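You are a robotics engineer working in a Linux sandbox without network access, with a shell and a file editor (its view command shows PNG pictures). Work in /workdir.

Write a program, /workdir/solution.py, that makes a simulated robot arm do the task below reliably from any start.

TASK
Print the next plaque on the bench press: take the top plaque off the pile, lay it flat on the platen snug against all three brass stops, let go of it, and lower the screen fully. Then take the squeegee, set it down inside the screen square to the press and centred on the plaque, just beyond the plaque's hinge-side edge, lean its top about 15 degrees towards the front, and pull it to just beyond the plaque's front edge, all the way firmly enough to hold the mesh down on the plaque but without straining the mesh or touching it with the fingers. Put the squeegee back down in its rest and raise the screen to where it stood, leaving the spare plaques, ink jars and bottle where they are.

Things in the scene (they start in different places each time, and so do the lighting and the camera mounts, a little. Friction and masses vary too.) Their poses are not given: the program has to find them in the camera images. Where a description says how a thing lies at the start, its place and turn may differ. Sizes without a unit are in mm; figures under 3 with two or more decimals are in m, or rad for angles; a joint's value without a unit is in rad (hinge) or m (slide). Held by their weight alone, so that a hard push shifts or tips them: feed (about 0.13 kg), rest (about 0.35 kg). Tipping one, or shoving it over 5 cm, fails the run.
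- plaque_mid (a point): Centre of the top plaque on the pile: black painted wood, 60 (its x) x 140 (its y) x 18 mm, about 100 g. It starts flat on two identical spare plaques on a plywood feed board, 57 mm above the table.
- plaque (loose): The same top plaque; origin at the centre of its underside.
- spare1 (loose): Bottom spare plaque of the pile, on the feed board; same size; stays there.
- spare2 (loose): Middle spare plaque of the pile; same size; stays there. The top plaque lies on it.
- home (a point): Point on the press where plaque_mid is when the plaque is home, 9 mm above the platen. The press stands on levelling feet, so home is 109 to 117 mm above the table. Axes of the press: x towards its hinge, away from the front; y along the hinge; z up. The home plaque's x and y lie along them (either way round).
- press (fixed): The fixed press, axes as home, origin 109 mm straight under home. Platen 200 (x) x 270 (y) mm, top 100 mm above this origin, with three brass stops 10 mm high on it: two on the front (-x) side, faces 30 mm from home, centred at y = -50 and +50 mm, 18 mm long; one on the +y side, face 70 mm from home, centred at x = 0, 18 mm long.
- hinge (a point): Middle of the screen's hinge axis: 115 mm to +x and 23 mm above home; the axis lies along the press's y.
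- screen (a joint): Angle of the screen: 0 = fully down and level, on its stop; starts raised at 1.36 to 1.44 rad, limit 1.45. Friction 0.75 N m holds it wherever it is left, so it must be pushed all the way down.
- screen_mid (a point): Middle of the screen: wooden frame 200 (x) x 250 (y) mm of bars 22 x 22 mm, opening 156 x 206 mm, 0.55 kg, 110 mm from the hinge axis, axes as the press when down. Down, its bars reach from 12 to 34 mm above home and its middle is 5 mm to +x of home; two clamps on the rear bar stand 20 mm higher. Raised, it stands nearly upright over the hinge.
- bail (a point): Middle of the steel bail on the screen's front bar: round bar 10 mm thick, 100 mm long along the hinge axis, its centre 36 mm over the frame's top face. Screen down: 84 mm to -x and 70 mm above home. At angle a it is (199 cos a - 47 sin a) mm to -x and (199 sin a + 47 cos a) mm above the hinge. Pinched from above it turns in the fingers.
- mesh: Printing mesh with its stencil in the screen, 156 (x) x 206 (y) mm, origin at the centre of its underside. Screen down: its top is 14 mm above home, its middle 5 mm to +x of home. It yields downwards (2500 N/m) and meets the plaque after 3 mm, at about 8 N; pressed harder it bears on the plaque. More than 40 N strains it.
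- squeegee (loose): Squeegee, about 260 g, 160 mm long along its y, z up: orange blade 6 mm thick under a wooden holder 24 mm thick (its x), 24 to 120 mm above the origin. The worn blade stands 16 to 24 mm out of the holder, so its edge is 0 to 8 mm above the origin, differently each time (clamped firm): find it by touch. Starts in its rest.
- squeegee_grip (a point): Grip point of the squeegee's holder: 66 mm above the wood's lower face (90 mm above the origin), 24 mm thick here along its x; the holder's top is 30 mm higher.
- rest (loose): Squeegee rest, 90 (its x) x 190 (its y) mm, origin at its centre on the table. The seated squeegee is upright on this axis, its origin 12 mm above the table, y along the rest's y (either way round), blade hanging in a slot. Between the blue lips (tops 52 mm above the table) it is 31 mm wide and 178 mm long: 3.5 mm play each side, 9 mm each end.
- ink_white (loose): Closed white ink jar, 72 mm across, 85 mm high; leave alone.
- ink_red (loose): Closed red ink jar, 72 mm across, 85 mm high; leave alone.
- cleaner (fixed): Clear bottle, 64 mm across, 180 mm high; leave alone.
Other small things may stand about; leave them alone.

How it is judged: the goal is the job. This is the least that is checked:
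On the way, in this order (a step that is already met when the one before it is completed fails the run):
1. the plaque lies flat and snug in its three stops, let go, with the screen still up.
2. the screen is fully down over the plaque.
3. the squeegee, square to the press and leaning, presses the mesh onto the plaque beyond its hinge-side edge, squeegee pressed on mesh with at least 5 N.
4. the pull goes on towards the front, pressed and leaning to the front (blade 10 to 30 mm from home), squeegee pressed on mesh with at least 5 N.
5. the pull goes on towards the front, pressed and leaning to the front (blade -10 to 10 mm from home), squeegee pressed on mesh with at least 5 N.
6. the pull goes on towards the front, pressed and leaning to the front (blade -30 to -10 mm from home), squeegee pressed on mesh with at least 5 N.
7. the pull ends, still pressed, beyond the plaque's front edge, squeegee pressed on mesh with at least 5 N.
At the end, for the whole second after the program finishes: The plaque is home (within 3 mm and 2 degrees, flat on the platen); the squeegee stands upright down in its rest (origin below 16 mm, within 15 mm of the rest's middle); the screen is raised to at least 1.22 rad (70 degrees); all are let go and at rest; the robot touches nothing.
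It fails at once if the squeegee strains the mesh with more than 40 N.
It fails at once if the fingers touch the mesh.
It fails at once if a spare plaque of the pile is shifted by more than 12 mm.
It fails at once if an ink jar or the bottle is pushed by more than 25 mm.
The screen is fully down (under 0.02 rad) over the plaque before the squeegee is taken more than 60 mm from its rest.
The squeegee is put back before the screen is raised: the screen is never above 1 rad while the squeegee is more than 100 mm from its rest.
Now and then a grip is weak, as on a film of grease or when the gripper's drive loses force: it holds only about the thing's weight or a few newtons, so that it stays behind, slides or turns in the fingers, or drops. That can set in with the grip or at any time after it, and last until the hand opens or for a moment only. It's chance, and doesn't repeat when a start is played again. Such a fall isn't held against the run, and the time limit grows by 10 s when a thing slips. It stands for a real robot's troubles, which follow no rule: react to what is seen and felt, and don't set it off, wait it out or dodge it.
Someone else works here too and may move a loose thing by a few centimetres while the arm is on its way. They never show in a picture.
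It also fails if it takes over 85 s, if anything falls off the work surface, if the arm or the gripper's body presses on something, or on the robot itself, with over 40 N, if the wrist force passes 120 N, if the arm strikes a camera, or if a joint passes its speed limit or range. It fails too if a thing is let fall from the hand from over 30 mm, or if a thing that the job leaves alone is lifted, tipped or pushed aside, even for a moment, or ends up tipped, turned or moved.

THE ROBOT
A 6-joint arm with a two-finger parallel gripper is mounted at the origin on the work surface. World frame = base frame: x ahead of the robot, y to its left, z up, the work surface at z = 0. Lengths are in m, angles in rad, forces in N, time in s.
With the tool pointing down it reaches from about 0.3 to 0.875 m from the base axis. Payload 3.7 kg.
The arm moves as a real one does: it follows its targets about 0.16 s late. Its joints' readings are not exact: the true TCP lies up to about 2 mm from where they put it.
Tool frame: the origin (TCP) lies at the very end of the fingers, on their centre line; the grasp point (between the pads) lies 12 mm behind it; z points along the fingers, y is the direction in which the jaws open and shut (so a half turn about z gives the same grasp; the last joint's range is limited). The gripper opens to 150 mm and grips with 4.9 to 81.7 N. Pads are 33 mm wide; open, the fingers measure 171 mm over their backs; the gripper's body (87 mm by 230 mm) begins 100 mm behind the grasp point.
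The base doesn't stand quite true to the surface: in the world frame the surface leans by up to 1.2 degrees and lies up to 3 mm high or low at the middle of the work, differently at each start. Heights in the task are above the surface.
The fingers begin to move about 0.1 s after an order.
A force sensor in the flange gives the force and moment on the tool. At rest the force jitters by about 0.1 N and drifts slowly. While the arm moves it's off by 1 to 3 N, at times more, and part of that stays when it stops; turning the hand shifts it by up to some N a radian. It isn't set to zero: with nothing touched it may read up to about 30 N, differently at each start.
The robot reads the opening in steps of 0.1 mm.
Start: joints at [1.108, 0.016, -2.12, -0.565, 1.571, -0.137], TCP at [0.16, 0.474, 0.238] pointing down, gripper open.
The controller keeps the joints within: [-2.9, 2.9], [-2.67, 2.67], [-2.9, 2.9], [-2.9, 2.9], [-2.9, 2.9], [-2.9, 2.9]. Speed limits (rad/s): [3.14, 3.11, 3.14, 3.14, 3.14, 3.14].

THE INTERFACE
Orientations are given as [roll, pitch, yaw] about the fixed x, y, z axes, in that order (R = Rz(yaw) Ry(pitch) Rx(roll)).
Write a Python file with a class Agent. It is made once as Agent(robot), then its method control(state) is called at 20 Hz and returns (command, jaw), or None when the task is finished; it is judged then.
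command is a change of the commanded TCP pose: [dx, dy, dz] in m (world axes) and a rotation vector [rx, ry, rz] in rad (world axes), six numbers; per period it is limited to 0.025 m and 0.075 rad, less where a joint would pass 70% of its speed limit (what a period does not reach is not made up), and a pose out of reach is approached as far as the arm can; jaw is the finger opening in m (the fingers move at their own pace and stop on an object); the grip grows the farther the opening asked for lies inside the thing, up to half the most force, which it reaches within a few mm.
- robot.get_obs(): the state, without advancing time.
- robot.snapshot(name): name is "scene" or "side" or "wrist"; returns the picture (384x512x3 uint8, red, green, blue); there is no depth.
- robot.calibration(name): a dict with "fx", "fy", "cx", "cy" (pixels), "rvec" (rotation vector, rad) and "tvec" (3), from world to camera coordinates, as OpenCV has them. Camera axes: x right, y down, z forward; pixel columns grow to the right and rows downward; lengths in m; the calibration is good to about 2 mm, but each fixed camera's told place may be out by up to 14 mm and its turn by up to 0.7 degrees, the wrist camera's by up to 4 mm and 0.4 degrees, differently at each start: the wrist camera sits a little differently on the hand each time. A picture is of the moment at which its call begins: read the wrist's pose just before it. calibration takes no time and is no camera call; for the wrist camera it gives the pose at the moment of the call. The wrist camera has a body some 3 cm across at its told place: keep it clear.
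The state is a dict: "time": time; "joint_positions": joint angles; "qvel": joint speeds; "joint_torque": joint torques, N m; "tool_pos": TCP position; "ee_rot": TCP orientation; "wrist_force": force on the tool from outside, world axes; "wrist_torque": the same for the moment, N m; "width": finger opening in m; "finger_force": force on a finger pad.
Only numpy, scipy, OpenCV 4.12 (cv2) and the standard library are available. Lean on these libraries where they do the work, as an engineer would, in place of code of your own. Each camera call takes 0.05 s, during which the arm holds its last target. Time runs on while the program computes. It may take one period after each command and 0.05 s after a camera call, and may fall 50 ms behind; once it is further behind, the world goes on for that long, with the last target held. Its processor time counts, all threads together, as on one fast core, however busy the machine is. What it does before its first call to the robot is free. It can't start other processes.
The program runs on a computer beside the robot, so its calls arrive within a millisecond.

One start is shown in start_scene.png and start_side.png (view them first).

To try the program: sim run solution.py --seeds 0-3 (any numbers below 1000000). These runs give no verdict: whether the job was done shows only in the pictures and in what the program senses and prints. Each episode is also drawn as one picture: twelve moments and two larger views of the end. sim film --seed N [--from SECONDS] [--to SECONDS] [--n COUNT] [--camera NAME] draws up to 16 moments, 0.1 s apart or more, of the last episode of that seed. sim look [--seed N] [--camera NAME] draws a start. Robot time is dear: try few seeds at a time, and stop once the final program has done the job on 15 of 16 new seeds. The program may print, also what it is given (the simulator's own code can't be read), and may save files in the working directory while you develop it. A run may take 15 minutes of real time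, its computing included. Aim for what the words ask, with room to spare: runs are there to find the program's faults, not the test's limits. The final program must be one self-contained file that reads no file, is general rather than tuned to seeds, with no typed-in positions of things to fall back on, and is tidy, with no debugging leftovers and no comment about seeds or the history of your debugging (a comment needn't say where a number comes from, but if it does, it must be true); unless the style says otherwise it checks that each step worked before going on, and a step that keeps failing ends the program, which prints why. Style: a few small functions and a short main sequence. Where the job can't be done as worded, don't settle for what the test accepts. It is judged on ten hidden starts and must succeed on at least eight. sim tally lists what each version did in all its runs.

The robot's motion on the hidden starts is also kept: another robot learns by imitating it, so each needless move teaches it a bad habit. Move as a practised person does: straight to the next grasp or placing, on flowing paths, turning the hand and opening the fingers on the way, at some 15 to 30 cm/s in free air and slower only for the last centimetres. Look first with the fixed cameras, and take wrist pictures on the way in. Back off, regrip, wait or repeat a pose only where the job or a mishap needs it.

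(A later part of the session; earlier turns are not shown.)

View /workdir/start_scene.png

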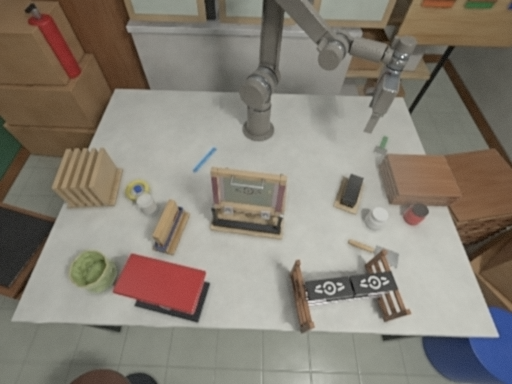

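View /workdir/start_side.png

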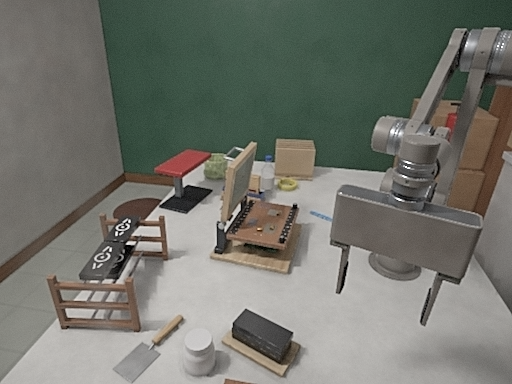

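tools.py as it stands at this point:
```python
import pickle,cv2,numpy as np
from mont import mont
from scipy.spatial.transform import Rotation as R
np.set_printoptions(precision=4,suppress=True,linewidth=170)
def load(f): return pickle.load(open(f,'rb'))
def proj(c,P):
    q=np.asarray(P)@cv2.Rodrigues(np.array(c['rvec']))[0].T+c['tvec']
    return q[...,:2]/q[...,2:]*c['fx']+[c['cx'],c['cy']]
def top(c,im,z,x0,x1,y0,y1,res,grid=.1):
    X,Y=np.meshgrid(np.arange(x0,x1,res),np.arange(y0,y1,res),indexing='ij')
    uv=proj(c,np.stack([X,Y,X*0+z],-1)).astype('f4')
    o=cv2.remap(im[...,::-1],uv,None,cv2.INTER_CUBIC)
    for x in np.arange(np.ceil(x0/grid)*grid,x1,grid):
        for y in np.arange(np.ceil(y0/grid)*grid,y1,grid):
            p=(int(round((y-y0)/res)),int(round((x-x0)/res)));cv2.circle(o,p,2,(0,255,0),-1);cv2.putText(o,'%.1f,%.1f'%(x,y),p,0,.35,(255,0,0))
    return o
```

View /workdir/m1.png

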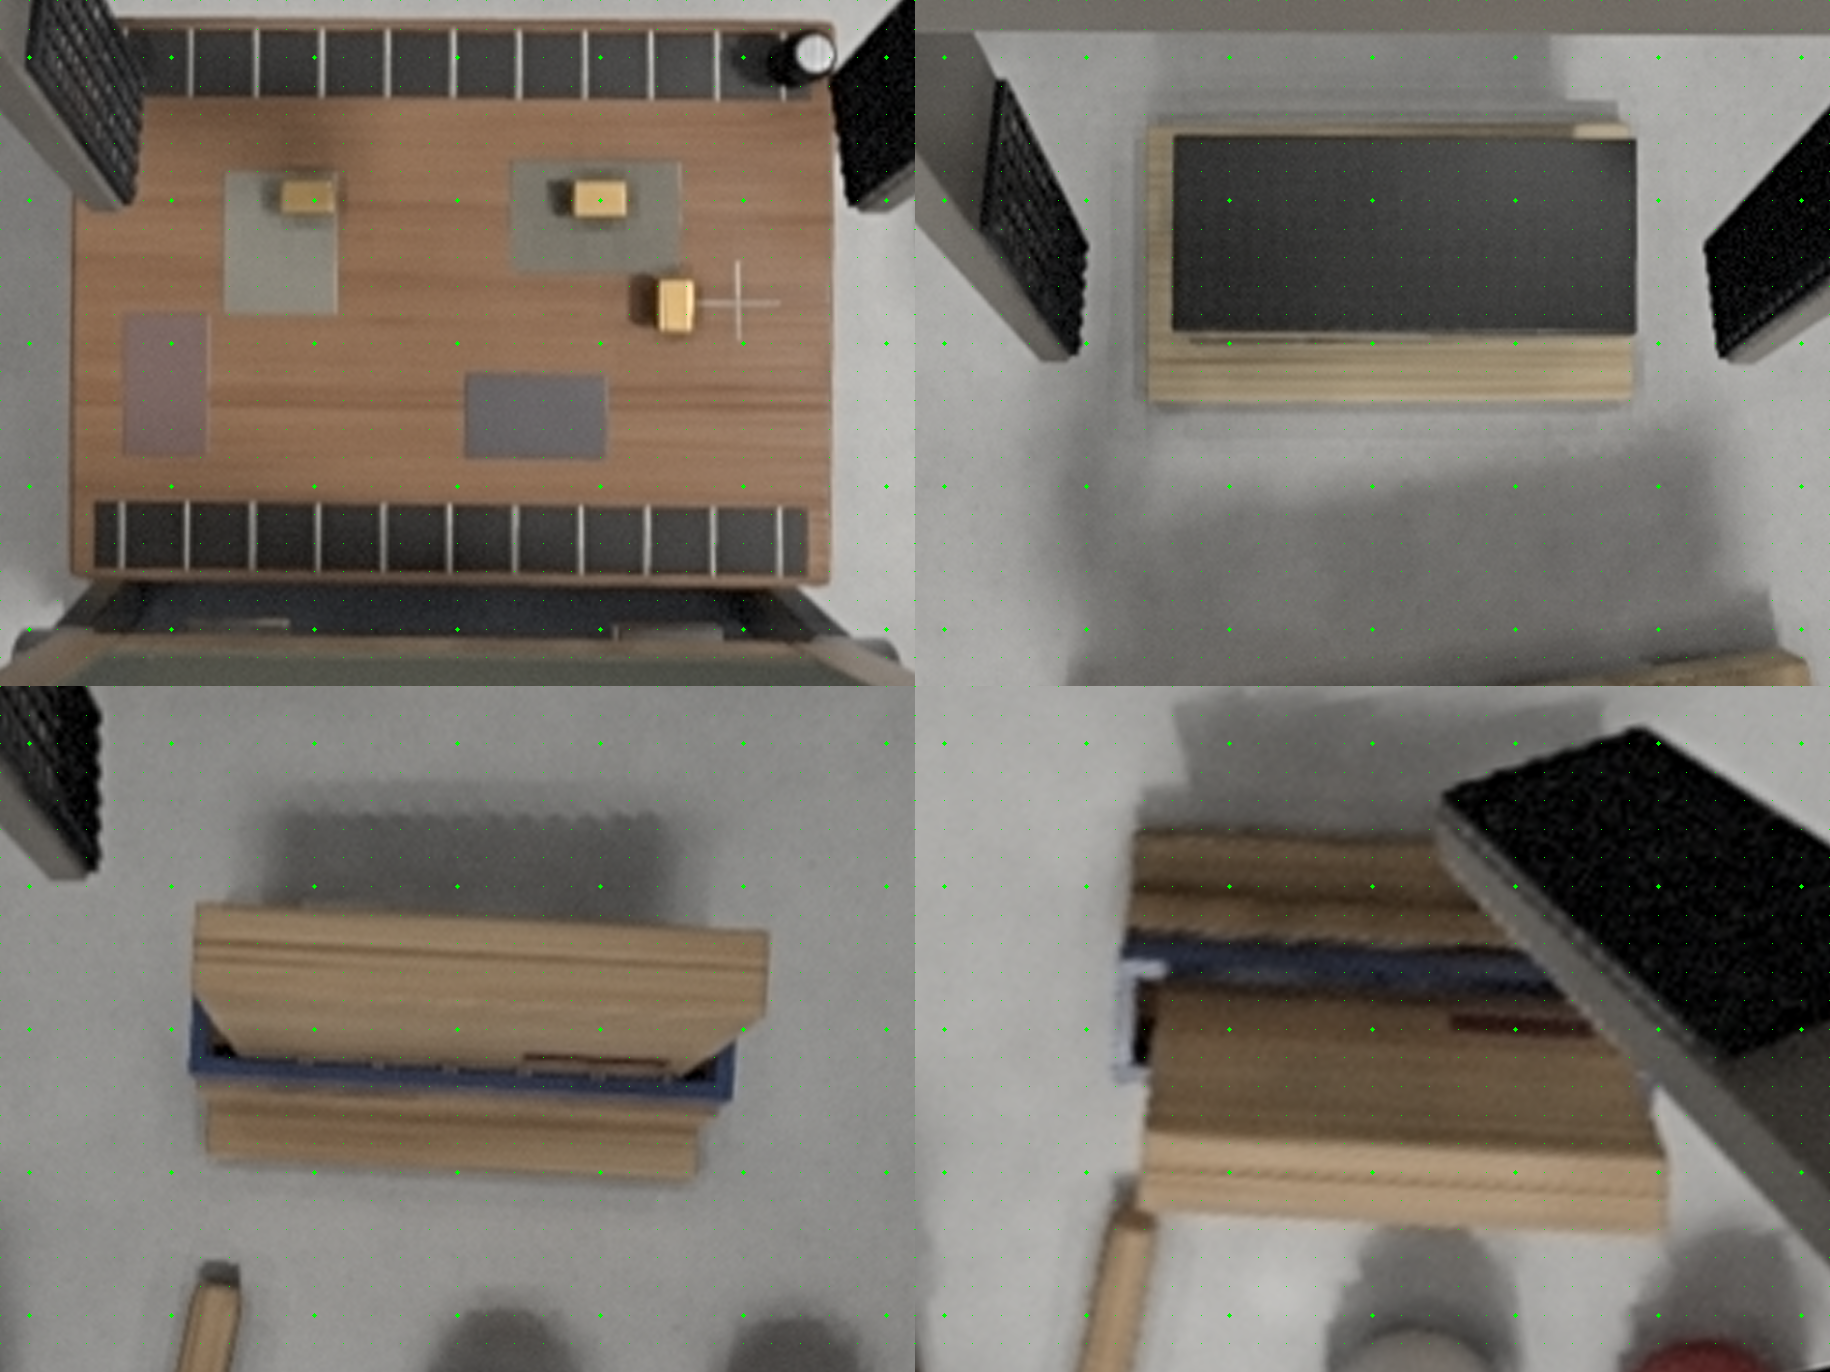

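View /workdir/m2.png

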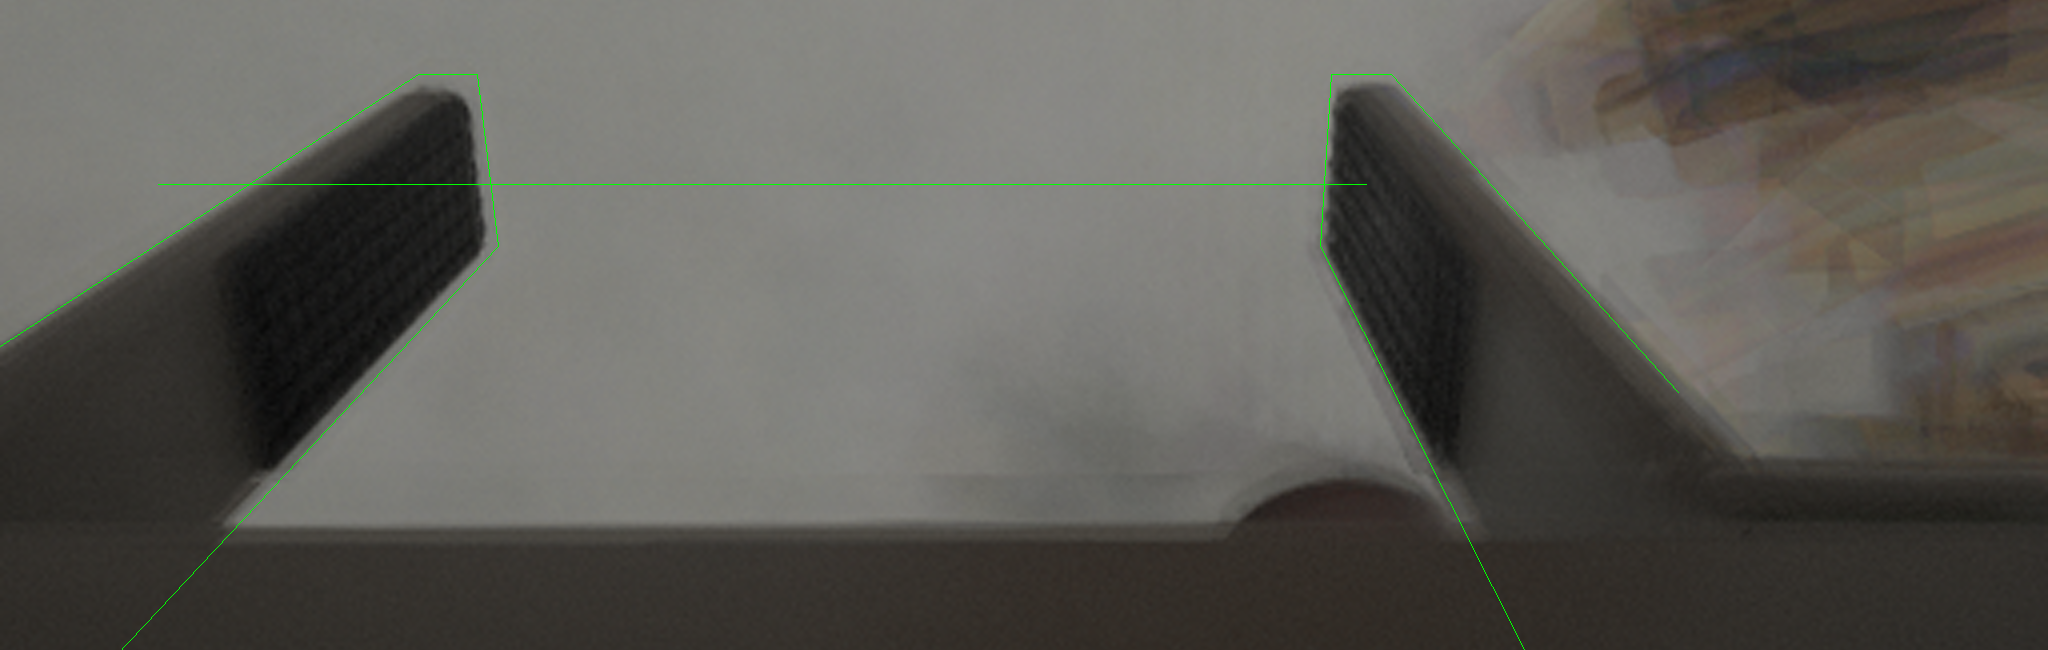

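```bash
cd /workdir; cat > vis.py <<'E'
"""Screen-print one plaque: load it, lower the screen, pull the squeegee, put it back, raise the screen.

Poses are 4x4 matrices with lengths in mm. The hand frame is the tool frame turned half about
its x: z runs from the fingertips towards the wrist, y along the jaws, x towards the camera.
"""
from collections import deque

import cv2
import numpy as np
from scipy.optimize import least_squares
from scipy.spatial.transform import Rotation

inv, norm = np.linalg.inv, np.linalg.norm


def pose(x=0., y=0., z=0., roll=0., pitch=0., yaw=0.):
    T = np.eye(4)
    T[:3, :3] = Rotation.from_euler("xyz", [roll, pitch, yaw]).as_matrix()
    T[:3, 3] = x, y, z
    return T


def coords(T):
    return np.r_[T[:3, 3], Rotation.from_matrix(T[:3, :3]).as_euler("xyz")]


def apply(T, points):
    return np.asarray(points, float) @ T[:3, :3].T + T[:3, 3]


# ---------------------------------------------------------------- what the things look like

def outline(channel, sign, z, hx, hy, x=0, y=0):
    """Edges (channel, sign, start, end) of a level rectangle; sign +1 if the channel is higher inside."""
    c = [(x - hx, y - hy, z), (x + hx, y - hy, z), (x + hx, y + hy, z), (x - hx, y + hy, z)]
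    return [(channel, sign, c[i - 1], c[i]) for i in range(4)]


def mirrored(edges):
    """The edges together with their mirror images in y."""
    return edges + [(ch, s, (b[0], -b[1], b[2]), (a[0], -a[1], a[2])) for ch, s, a, b in edges]


# Level colour patches for the rough search: (colour, weight, x, z, size in x, size in y).
# Origins: the plaque's top face, home for the press, the table for the rest and the bottle.
PLAQUE_PATCHES = [("dark", 2, 0, 0, 60, 140), ("dark", -2, 0, 0, 90, 170)]
PILE_PATCHES = [("dark", 1.5, 0, 0, 60, 140), ("dark", .5, 0, -45, 60, 140), ("dark", -1.5, 0, -25, 120, 200),
                ("wood", 1.5, 0, -54, 100, 170), ("wood", -1, 0, -54, 140, 210), ("wood", -.5, 0, 0, 60, 140)]
REST_PATCHES = [("blue", 3, 0, 46, 44, 190), ("blue", -3, 0, 46, 100, 250),
                ("grey", -1, 0, 10, 90, 190), ("grey", 1, 0, 10, 130, 230)]
SQUEEGEE_PATCHES = [("wood", 1, 0, 130, 24, 160), ("wood", .5, 0, 90, 24, 160), ("wood", -1, 0, 130, 60, 200)]
PLATEN_PATCHES = [("wood", 1, 0, -9, 140, 266), ("dark", .5, -83, -9, 24, 250), ("dark", .5, 83, -9, 24, 250),
                  ("wood", -.5, 0, -9, 140, 340)]
RAISED_PATCHES = [("wood", 1, 81, 219, 30, 250), ("wood", -.7, 81, 219, 70, 320), ("wood", .5, 112, 44, 30, 250),
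                  ("dark", .7, 125, -75, 40, 280), ("dark", -.5, 125, -75, 100, 350)]
BOTTLE_PATCHES = [("blue", 1, 0, 172, 30, 30), ("blue", -2, 0, 172, 80, 80)]

PLAQUE_EDGES = outline("light", -1, 0, 30, 70)
PLATEN_EDGES = [e for x in (-83, 83) for e in outline("light", -1, -9, 12, 125, x)] + \
               [e for x in (-83, 83) for y in range(-115, 116, 23) for e in outline("light", 1, -9, 10, 1.2, x, y)[1::2]]
REST_EDGES = outline("warm", 1, 10, 45, 95) + outline("warm", -1, 52, 21.5, 95)
HOLDER_EDGES = outline("warm", 1, 132, 12, 80)[1::2] + outline("light", 1, 132, 12, 80)[::2]
HAND_EDGES = mirrored([("light", -1, (-13, 75, 3), (13, 75, 3)),
                       ("light", -1, (15.5, 77, 3), (15.5, 83, 3)),
                       ("light", -1, (15.5, 85.5, 6), (15.5, 85.5, 85)),
                       ("light", -1, (-15.5, 75, 55), (-15.5, 75, 6)),
                       ("light", -1, (43.5, 0, 156), (43.5, 0, 156))][:4]) + \
             [("light", -1, (43.5, 0, 156), (43.5, 55, 156))]


# ---------------------------------------------------------------- seeing

class View:
    """A picture with its camera, as maps that depend little on the lighting."""

    def __init__(self, picture, calibration, camera=None):
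        c = calibration
        self.K = np.array([[c["fx"], 0, c["cx"]], [0, c["fy"], c["cy"]], [0, 0, 1]])
        self.camera = told_camera(c) if camera is None else camera
        self.free = np.ones(picture.shape[:2], np.float32)
        rgb = cv2.GaussianBlur(picture.astype(np.float32), (0, 0), .7)
        some = rgb[100:320:4, 60:450:4].reshape(-1, 3)
        some = some[np.ptp(some, axis=1) < .2 * some.max(1) + 2]
        table = some[some[:, 1] >= np.median(some[:, 1])].mean(0)
        r, g, b = cv2.split(rgb / table + .06)
        warm = (r - b) / (r + b)
        wood, blue = np.clip((warm - .05) / .08, 0, 1), np.clip((-warm - .03) / .1, 0, 1)
        dark = np.clip((.72 - g) / .25, 0, 1) * (1 - wood) * (1 - blue)
        self.maps = dict(light=np.sqrt(r + g), warm=warm, wood=wood, blue=blue, dark=dark,
                         grey=1 - wood - blue - dark)

    def project(self, T, points):
        p = apply(self.camera @ T, points) @ self.K.T
        return p[..., :2] / np.maximum(p[..., 2:], 1)

    def hide(self, T, low, high):
        """Leave out what a box covers."""
        corners = np.stack(np.meshgrid(*zip(low, high)), -1).reshape(-1, 3)
        cv2.fillConvexPoly(self.free, cv2.convexHull(self.project(T, corners).astype(np.int32)), 0)


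def told_camera(calibration):
    T = pose(*1000 * np.ravel(calibration["tvec"]))
    T[:3, :3] = Rotation.from_rotvec(np.ravel(calibration["rvec"])).as_matrix()
    return T


def sample(image, pixels):
    return cv2.remap(image, pixels.astype(np.float32), None, cv2.INTER_LINEAR)


def search(looks, centre, radius, step, turns):
    """Best (score, pose) within a radius of centre, for pairs of (view, colour patches)."""
    pad = 180 // step
    n = radius // step + pad
    grid = np.arange(-n, n + 1) * step
    outside = np.hypot(*np.meshgrid(grid, grid)) > radius
    best = -np.inf, centre
    for turn in np.radians(turns):
        T, score = centre @ pose(yaw=turn), np.where(outside, np.float32(-99), np.float32(0))
        for view, patches in looks:
            P = view.K @ (view.camera @ T)[:3]
            for colour, weight, x, z, sx, sy in patches:
                H = P @ [[step, 0, x - n * step], [0, step, -n * step], [0, 0, z], [0, 0, 1]]
                flat = cv2.warpPerspective(view.maps[colour], H, score.shape,
                                           flags=cv2.INTER_LINEAR | cv2.WARP_INVERSE_MAP)
                score += weight * cv2.blur(flat, (sx // step | 1, sy // step | 1))
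        _, top, _, (i, j) = cv2.minMaxLoc(score)
        if top > best[0]:
            best = top, T @ pose(grid[i], grid[j])
    return best


def match_edges(view, T, edges, reach):
    """Points on the model's edges, the pixels where they are seen, the normals there, and the number in view."""
    counts = [int(np.clip(norm(np.subtract(b, a)) / 6, 2, 16)) for _, _, a, b in edges]
    channel, sign, a, b = (np.repeat(column, counts, axis=0) for column in zip(*edges))
    points = a + (b - a) * np.concatenate([(np.arange(n) + .5) / n for n in counts])[:, None]
    pixels = view.project(T, points)
    along = view.project(T, points + .01 * (b - a)) - pixels
    normal = along[:, ::-1] * [1, -1] / (norm(along, axis=1, keepdims=True) + 1e-9)
    steps = np.arange(-reach - 2, reach + 3)
    lines = pixels[:, None] + steps[:, None] * normal[:, None]
    profile = np.where((channel == "light")[:, None], sample(view.maps["light"], lines), sample(view.maps["warm"], lines))
    slope = np.gradient(profile, axis=1) * sign[:, None]
    k = 2 + np.argmax((slope * np.exp(-.5 * (steps / reach) ** 2))[:, 2:-2], axis=1)
    before, peak, after = (slope[np.arange(len(k)), k + d] for d in (-1, 0, 1))
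    shift = steps[k] + .5 * (after - before) / np.maximum(2 * peak - before - after, 1e-6)
    visible = sample(view.free, lines).min(1) > .5
    good = visible & (peak > .015) & (peak >= np.maximum(before, after))
    return points[good], (pixels + shift[:, None] * normal)[good], normal[good], visible.sum()


def fit(views, guess, edges, spread, reaches=(8, 4, 2)):
    """Refine a pose on the edges in the views; spread is how far each coordinate may be out.
    Returns the share of the edges that agree, and the pose."""
    x, spread = np.zeros(6), np.array(spread, float)

    def residuals(x):
        T = guess @ pose(*x * spread)
        return np.concatenate([x] + [((v.project(T, p) - seen) * n).sum(1) for v, (p, seen, n, _) in zip(views, matches)])

    for reach in reaches:
        matches = [match_edges(v, guess @ pose(*x * spread), edges, reach) for v in views]
        x = least_squares(residuals, x, loss="cauchy", f_scale=reach / 3, max_nfev=6).x
    agree = (np.abs(residuals(x)[6:]) < 1.2).sum() / max(sum(m[3] for m in matches), 25)
    return agree, guess @ pose(*x * spread)


def survey(scene, side):
    """Rough poses of press, top plaque, rest and bottle from the fixed cameras."""
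    def find(looks, height, turns):
        rough = search(looks, pose(450, 0, height), 560, 10, turns)[1]
        return search(looks, rough, 20, 4, range(-8, 9, 2))
    press = find([(scene, RAISED_PATCHES), (side, PLATEN_PATCHES)], 113, range(-40, 41, 10))
    plaque = find([(scene, PILE_PATCHES)], 66, range(0, 180, 15))
    rest = find([(v, REST_PATCHES + SQUEEGEE_PATCHES) for v in (scene, side)], 0, range(0, 180, 15))
    bottle = search([(v, BOTTLE_PATCHES) for v in (scene, side)], pose(450), 700, 6, [0])
    return press, plaque, rest, bottle
E
cat >> tools.py <<'E'
def draw(im,v,T,edges,s=1,col=(0,255,0)):
    for _,_,a,b in edges:
        u=((v.project(T,[a,b])+.5)*s-.5)*16
        if np.abs(u).max()<1e6: cv2.line(im,tuple(u[0].astype(int)),tuple(u[1].astype(int)),col,1,cv2.LINE_AA,4)
def big(p,s): return cv2.resize(p[...,::-1],None,fx=s,fy=s,interpolation=cv2.INTER_CUBIC)
E
cat > t1.py <<'E'
from tools import *
from vis import *
import time
cv2.setNumThreads(1)
np.set_printoptions(precision=1)
o=[]
for i in range(16):
    d=load(f'd/start{i}.pkl');t=time.time()
    V=[View(d[n][1],d[n][0]) for n in('scene','side')]
    r=survey(*V)
    print(i,'%.2f'%(time.time()-t),*['%.2f %s'%(s,coords(T)[[0,1,5]]*[1,1,57.3]) for s,T in r],coords(inv(r[0][1])@r[1][1])[[0,1,5]]*[1,1,57.3])
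    for v,n in zip(V,('scene','side')):
        im=big(d[n][1],1.3)
        for (s,T),e in zip(r,(PLATEN_EDGES[:8]+outline(0,0,230,11,125,80),PLAQUE_EDGES,REST_EDGES[:4]+HOLDER_EDGES,outline(0,0,180,15,15))): draw(im,v,T,e,1.3)
        o.append(im[160:360,110:570] if n=='scene' else cv2.resize(im[170:470,130:590],(460,200)))
mont(o,4,'m1.png')
E
python3 t1.py
```

View /workdir/m1.png

```text
0 0.09 1.85 [520.9 -81.6 -10. ] 1.29 [ 450.2 -331.5   77. ] 2.67 [362.8 354.5  73. ] 0.30 [420. 462.   0.] [ -26.2 -258.4   87. ]
1 0.09 1.52 [555.8 126.2  12. ] 1.49 [ 425.5 -242.3   94. ] 2.42 [379.9 374.   92. ] 0.41 [ 534. -456.    0.] [-204.1 -333.3   82. ]
2 0.08 1.82 [534.7 -15.1  -8. ] 1.55 [ 506.9 -307.5   71. ] 2.49 [531.5 319.5  79. ] 0.56 [ 576. -474.    0.] [  13.2 -293.5   79. ]
3 0.08 2.06 [540.3 -38.    2. ] 1.60 [ 564.  -339.9   92. ] 2.63 [536. 204.  90.] 0.39 [276.  18.   0.] [  13.2 -302.5   90. ]
4 0.08 1.53 [563.    6.5  -8. ] 1.00 [224.8 161.8  71. ] 2.43 [476. 380.  90.] 0.33 [ 558. -492.    0.] [-356.5  106.7   79. ]
5 0.08 2.04 [550. -40.  -4.] 1.49 [400.2 355.   81. ] 1.67 [ 449.7 -284.    86. ] 0.37 [276.  18.   0.] [-177.   383.6   85. ]
6 0.08 1.62 [574.   69.9  -2. ] 1.36 [432.  370.3  88. ] 1.83 [ 355.4 -279.9  103. ] 0.09 [282. -60.   0.] [-152.4  295.3   90. ]
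7 0.08 1.75 [546.3  44.3  -4. ] 1.53 [ 506. -236.   90.] 2.68 [466.  330.6  82. ] 0.40 [282.  12.   0.] [ -20.6 -282.4   94. ]
8 0.08 1.63 [ 830.6 -201.3  -26. ] 1.27 [478.8 281.   97. ] 1.66 [ 269.  -253.5   58. ] 0.26 [ 528. -558.    0.] [-527.6  279.2  123. ]
9 0.08 1.79 [507.7 -89.4   4. ] 0.94 [ 37.9 -23.3  81. ] 1.55 [ 495.3 -395.    73. ] 0.47 [ 540. -528.    0.] [-464.    98.7   77. ]
10 0.08 1.64 [571.3 -29.2  -6. ] 1.00 [243.1 150.8  83. ] 1.93 [437.6 324.8  83. ] 0.44 [ 534. -486.    0.] [-345.2  144.7   89. ]
11 0.08 1.60 [423.5  79.8 -10. ] 1.41 [434.  360.3  60. ] 1.87 [ 453.7 -335.7   94. ] 0.26 [276.  12.   0.] [-38.3 278.   70. ]
12 0.08 1.69 [513.  161.7  -8. ] 1.41 [ 563.6 -175.6   96. ] 1.78 [486.  349.9  92. ] 0.52 [ 546. -522.    0.] [  97.  -326.9  104. ]
13 0.08 2.08 [559.8  43.6  -6. ] 1.54 [ 401.6 -241.9   77. ] 2.66 [385.2 334.4 101. ] 0.68 [ 486. -468.    0.] [-127.5 -300.4   83. ]
14 0.08 1.78 [537.6  21.5  10. ] 1.29 [515.3 259.7 101. ] 2.13 [ 520.3 -240.4   77. ] 0.54 [ 558. -474.    0.] [ 19.4 238.5  91. ]
15 0.08 1.95 [518.4   8.1  -8. ] 1.58 [495.9 356.1  88. ] 1.80 [ 540.6 -338.1  105. ] 0.47 [ 552. -492.    0.] [-70.8 341.5  96. ]
```

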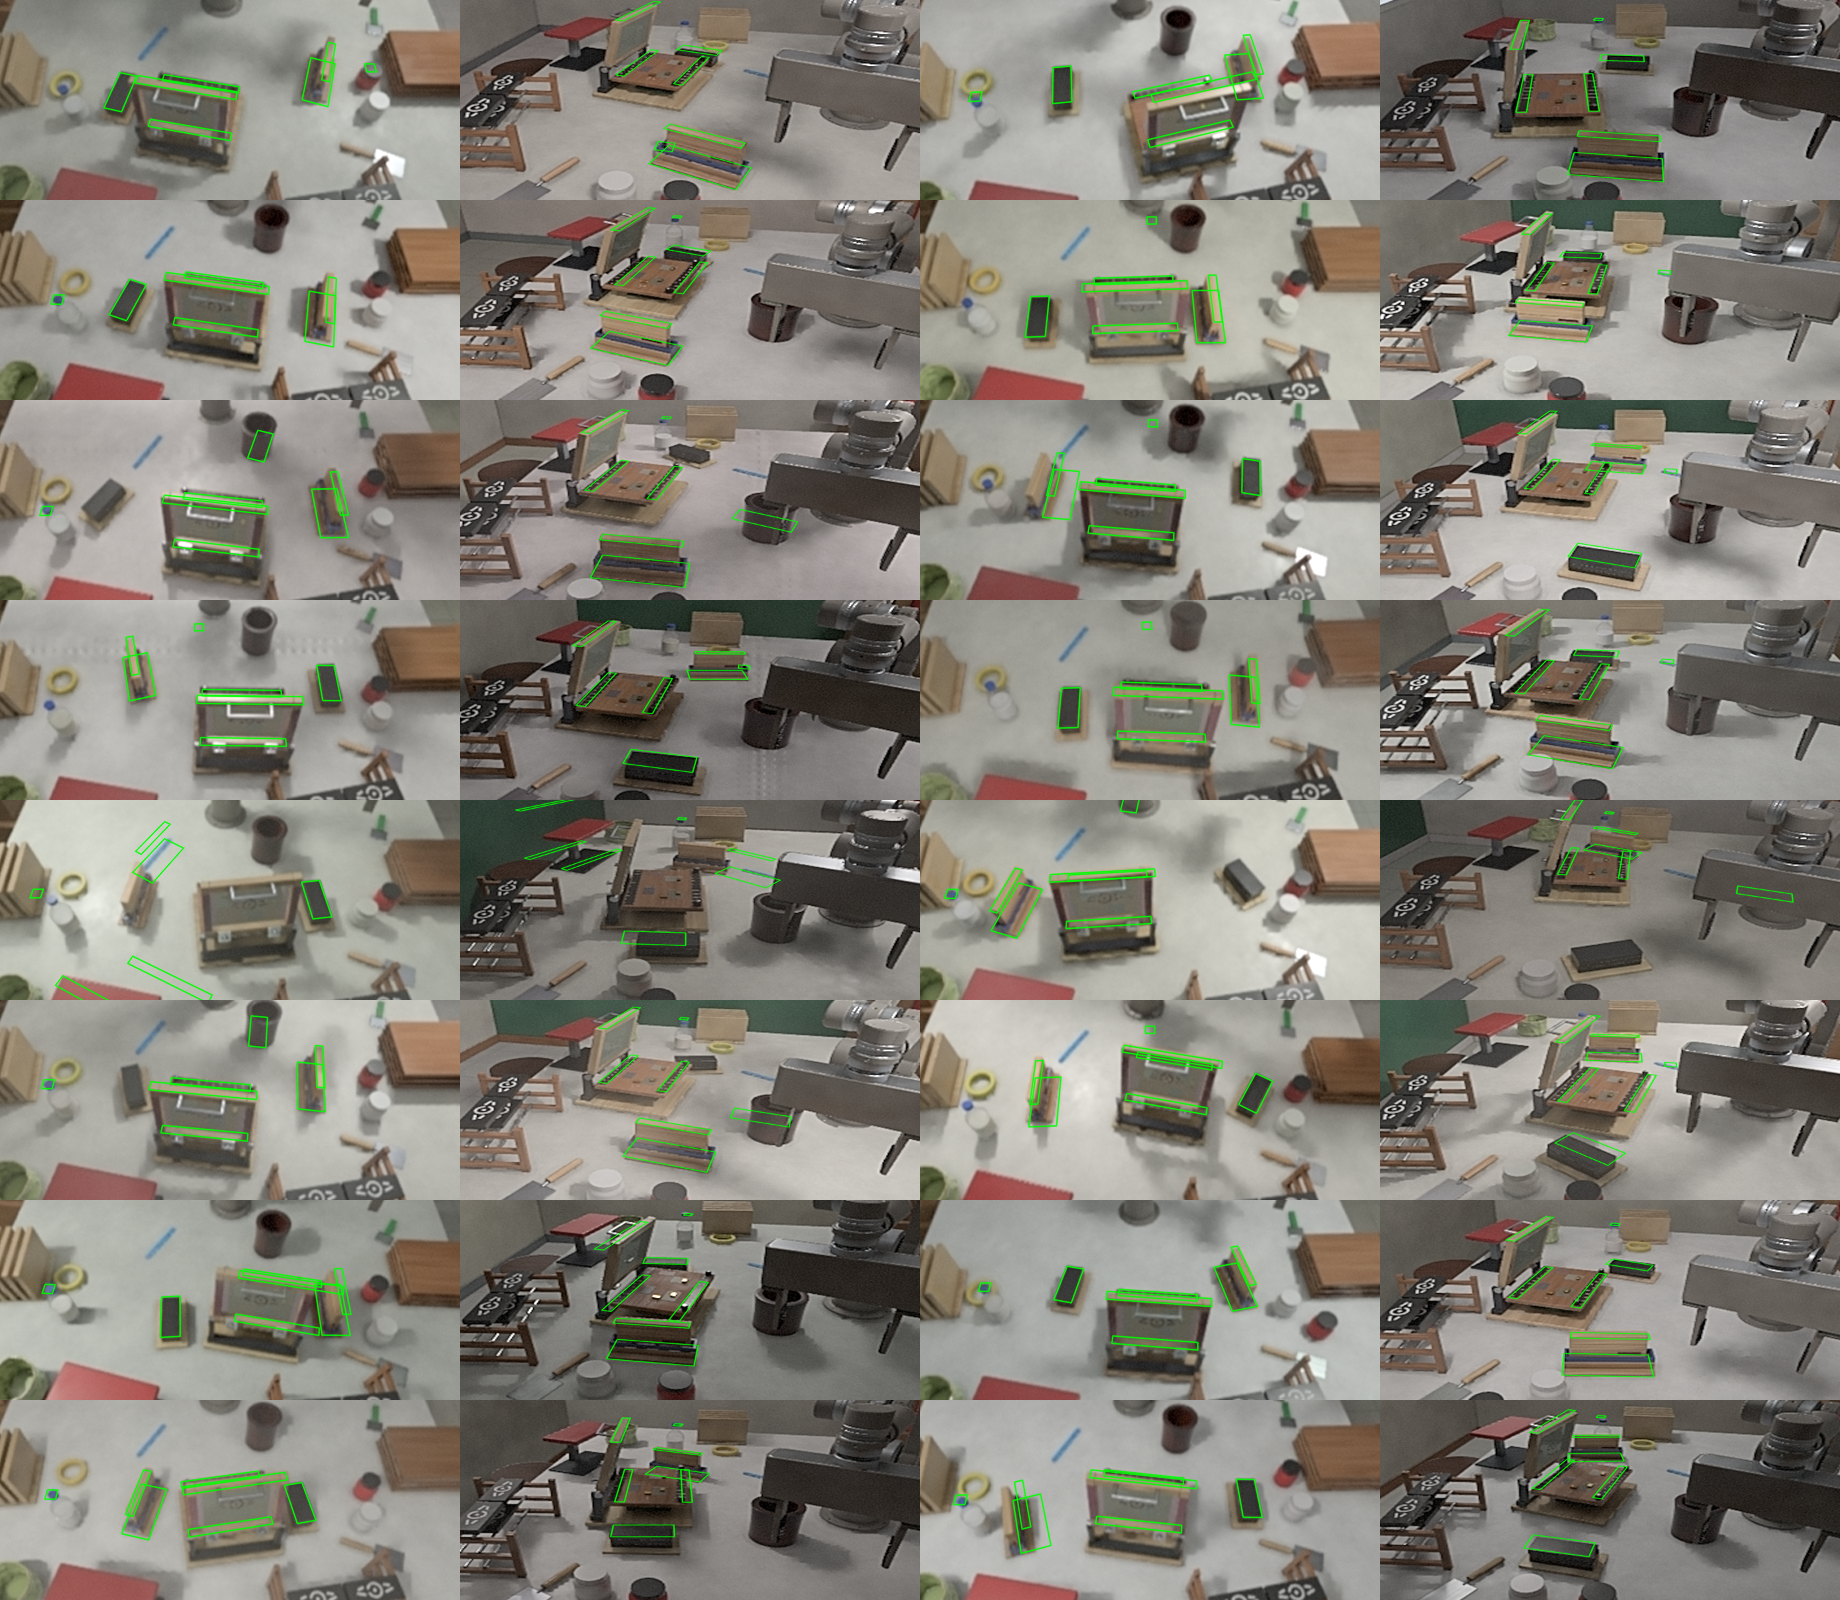

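```bash
cd /workdir; cat > t2.py <<'E'
from tools import *
from vis import *
o=[]
for i in (4,6,8,9,10,12):
    d=load(f'd/start{i}.pkl')
    for n,sl in(('scene',np.s_[120:280,100:420]),('side',np.s_[150:350,100:420])):
        v=View(d[n][1],d[n][0]);m=v.maps
        for im in (d[n][1][...,::-1],(np.dstack([m['blue'],m['dark'],m['wood']])*255).astype('u1')): o.append(cv2.resize(im[sl],(490,290),interpolation=cv2.INTER_CUBIC))
mont(o,4,'m1.png')
E
python3 t2.py
```

View /workdir/m1.png

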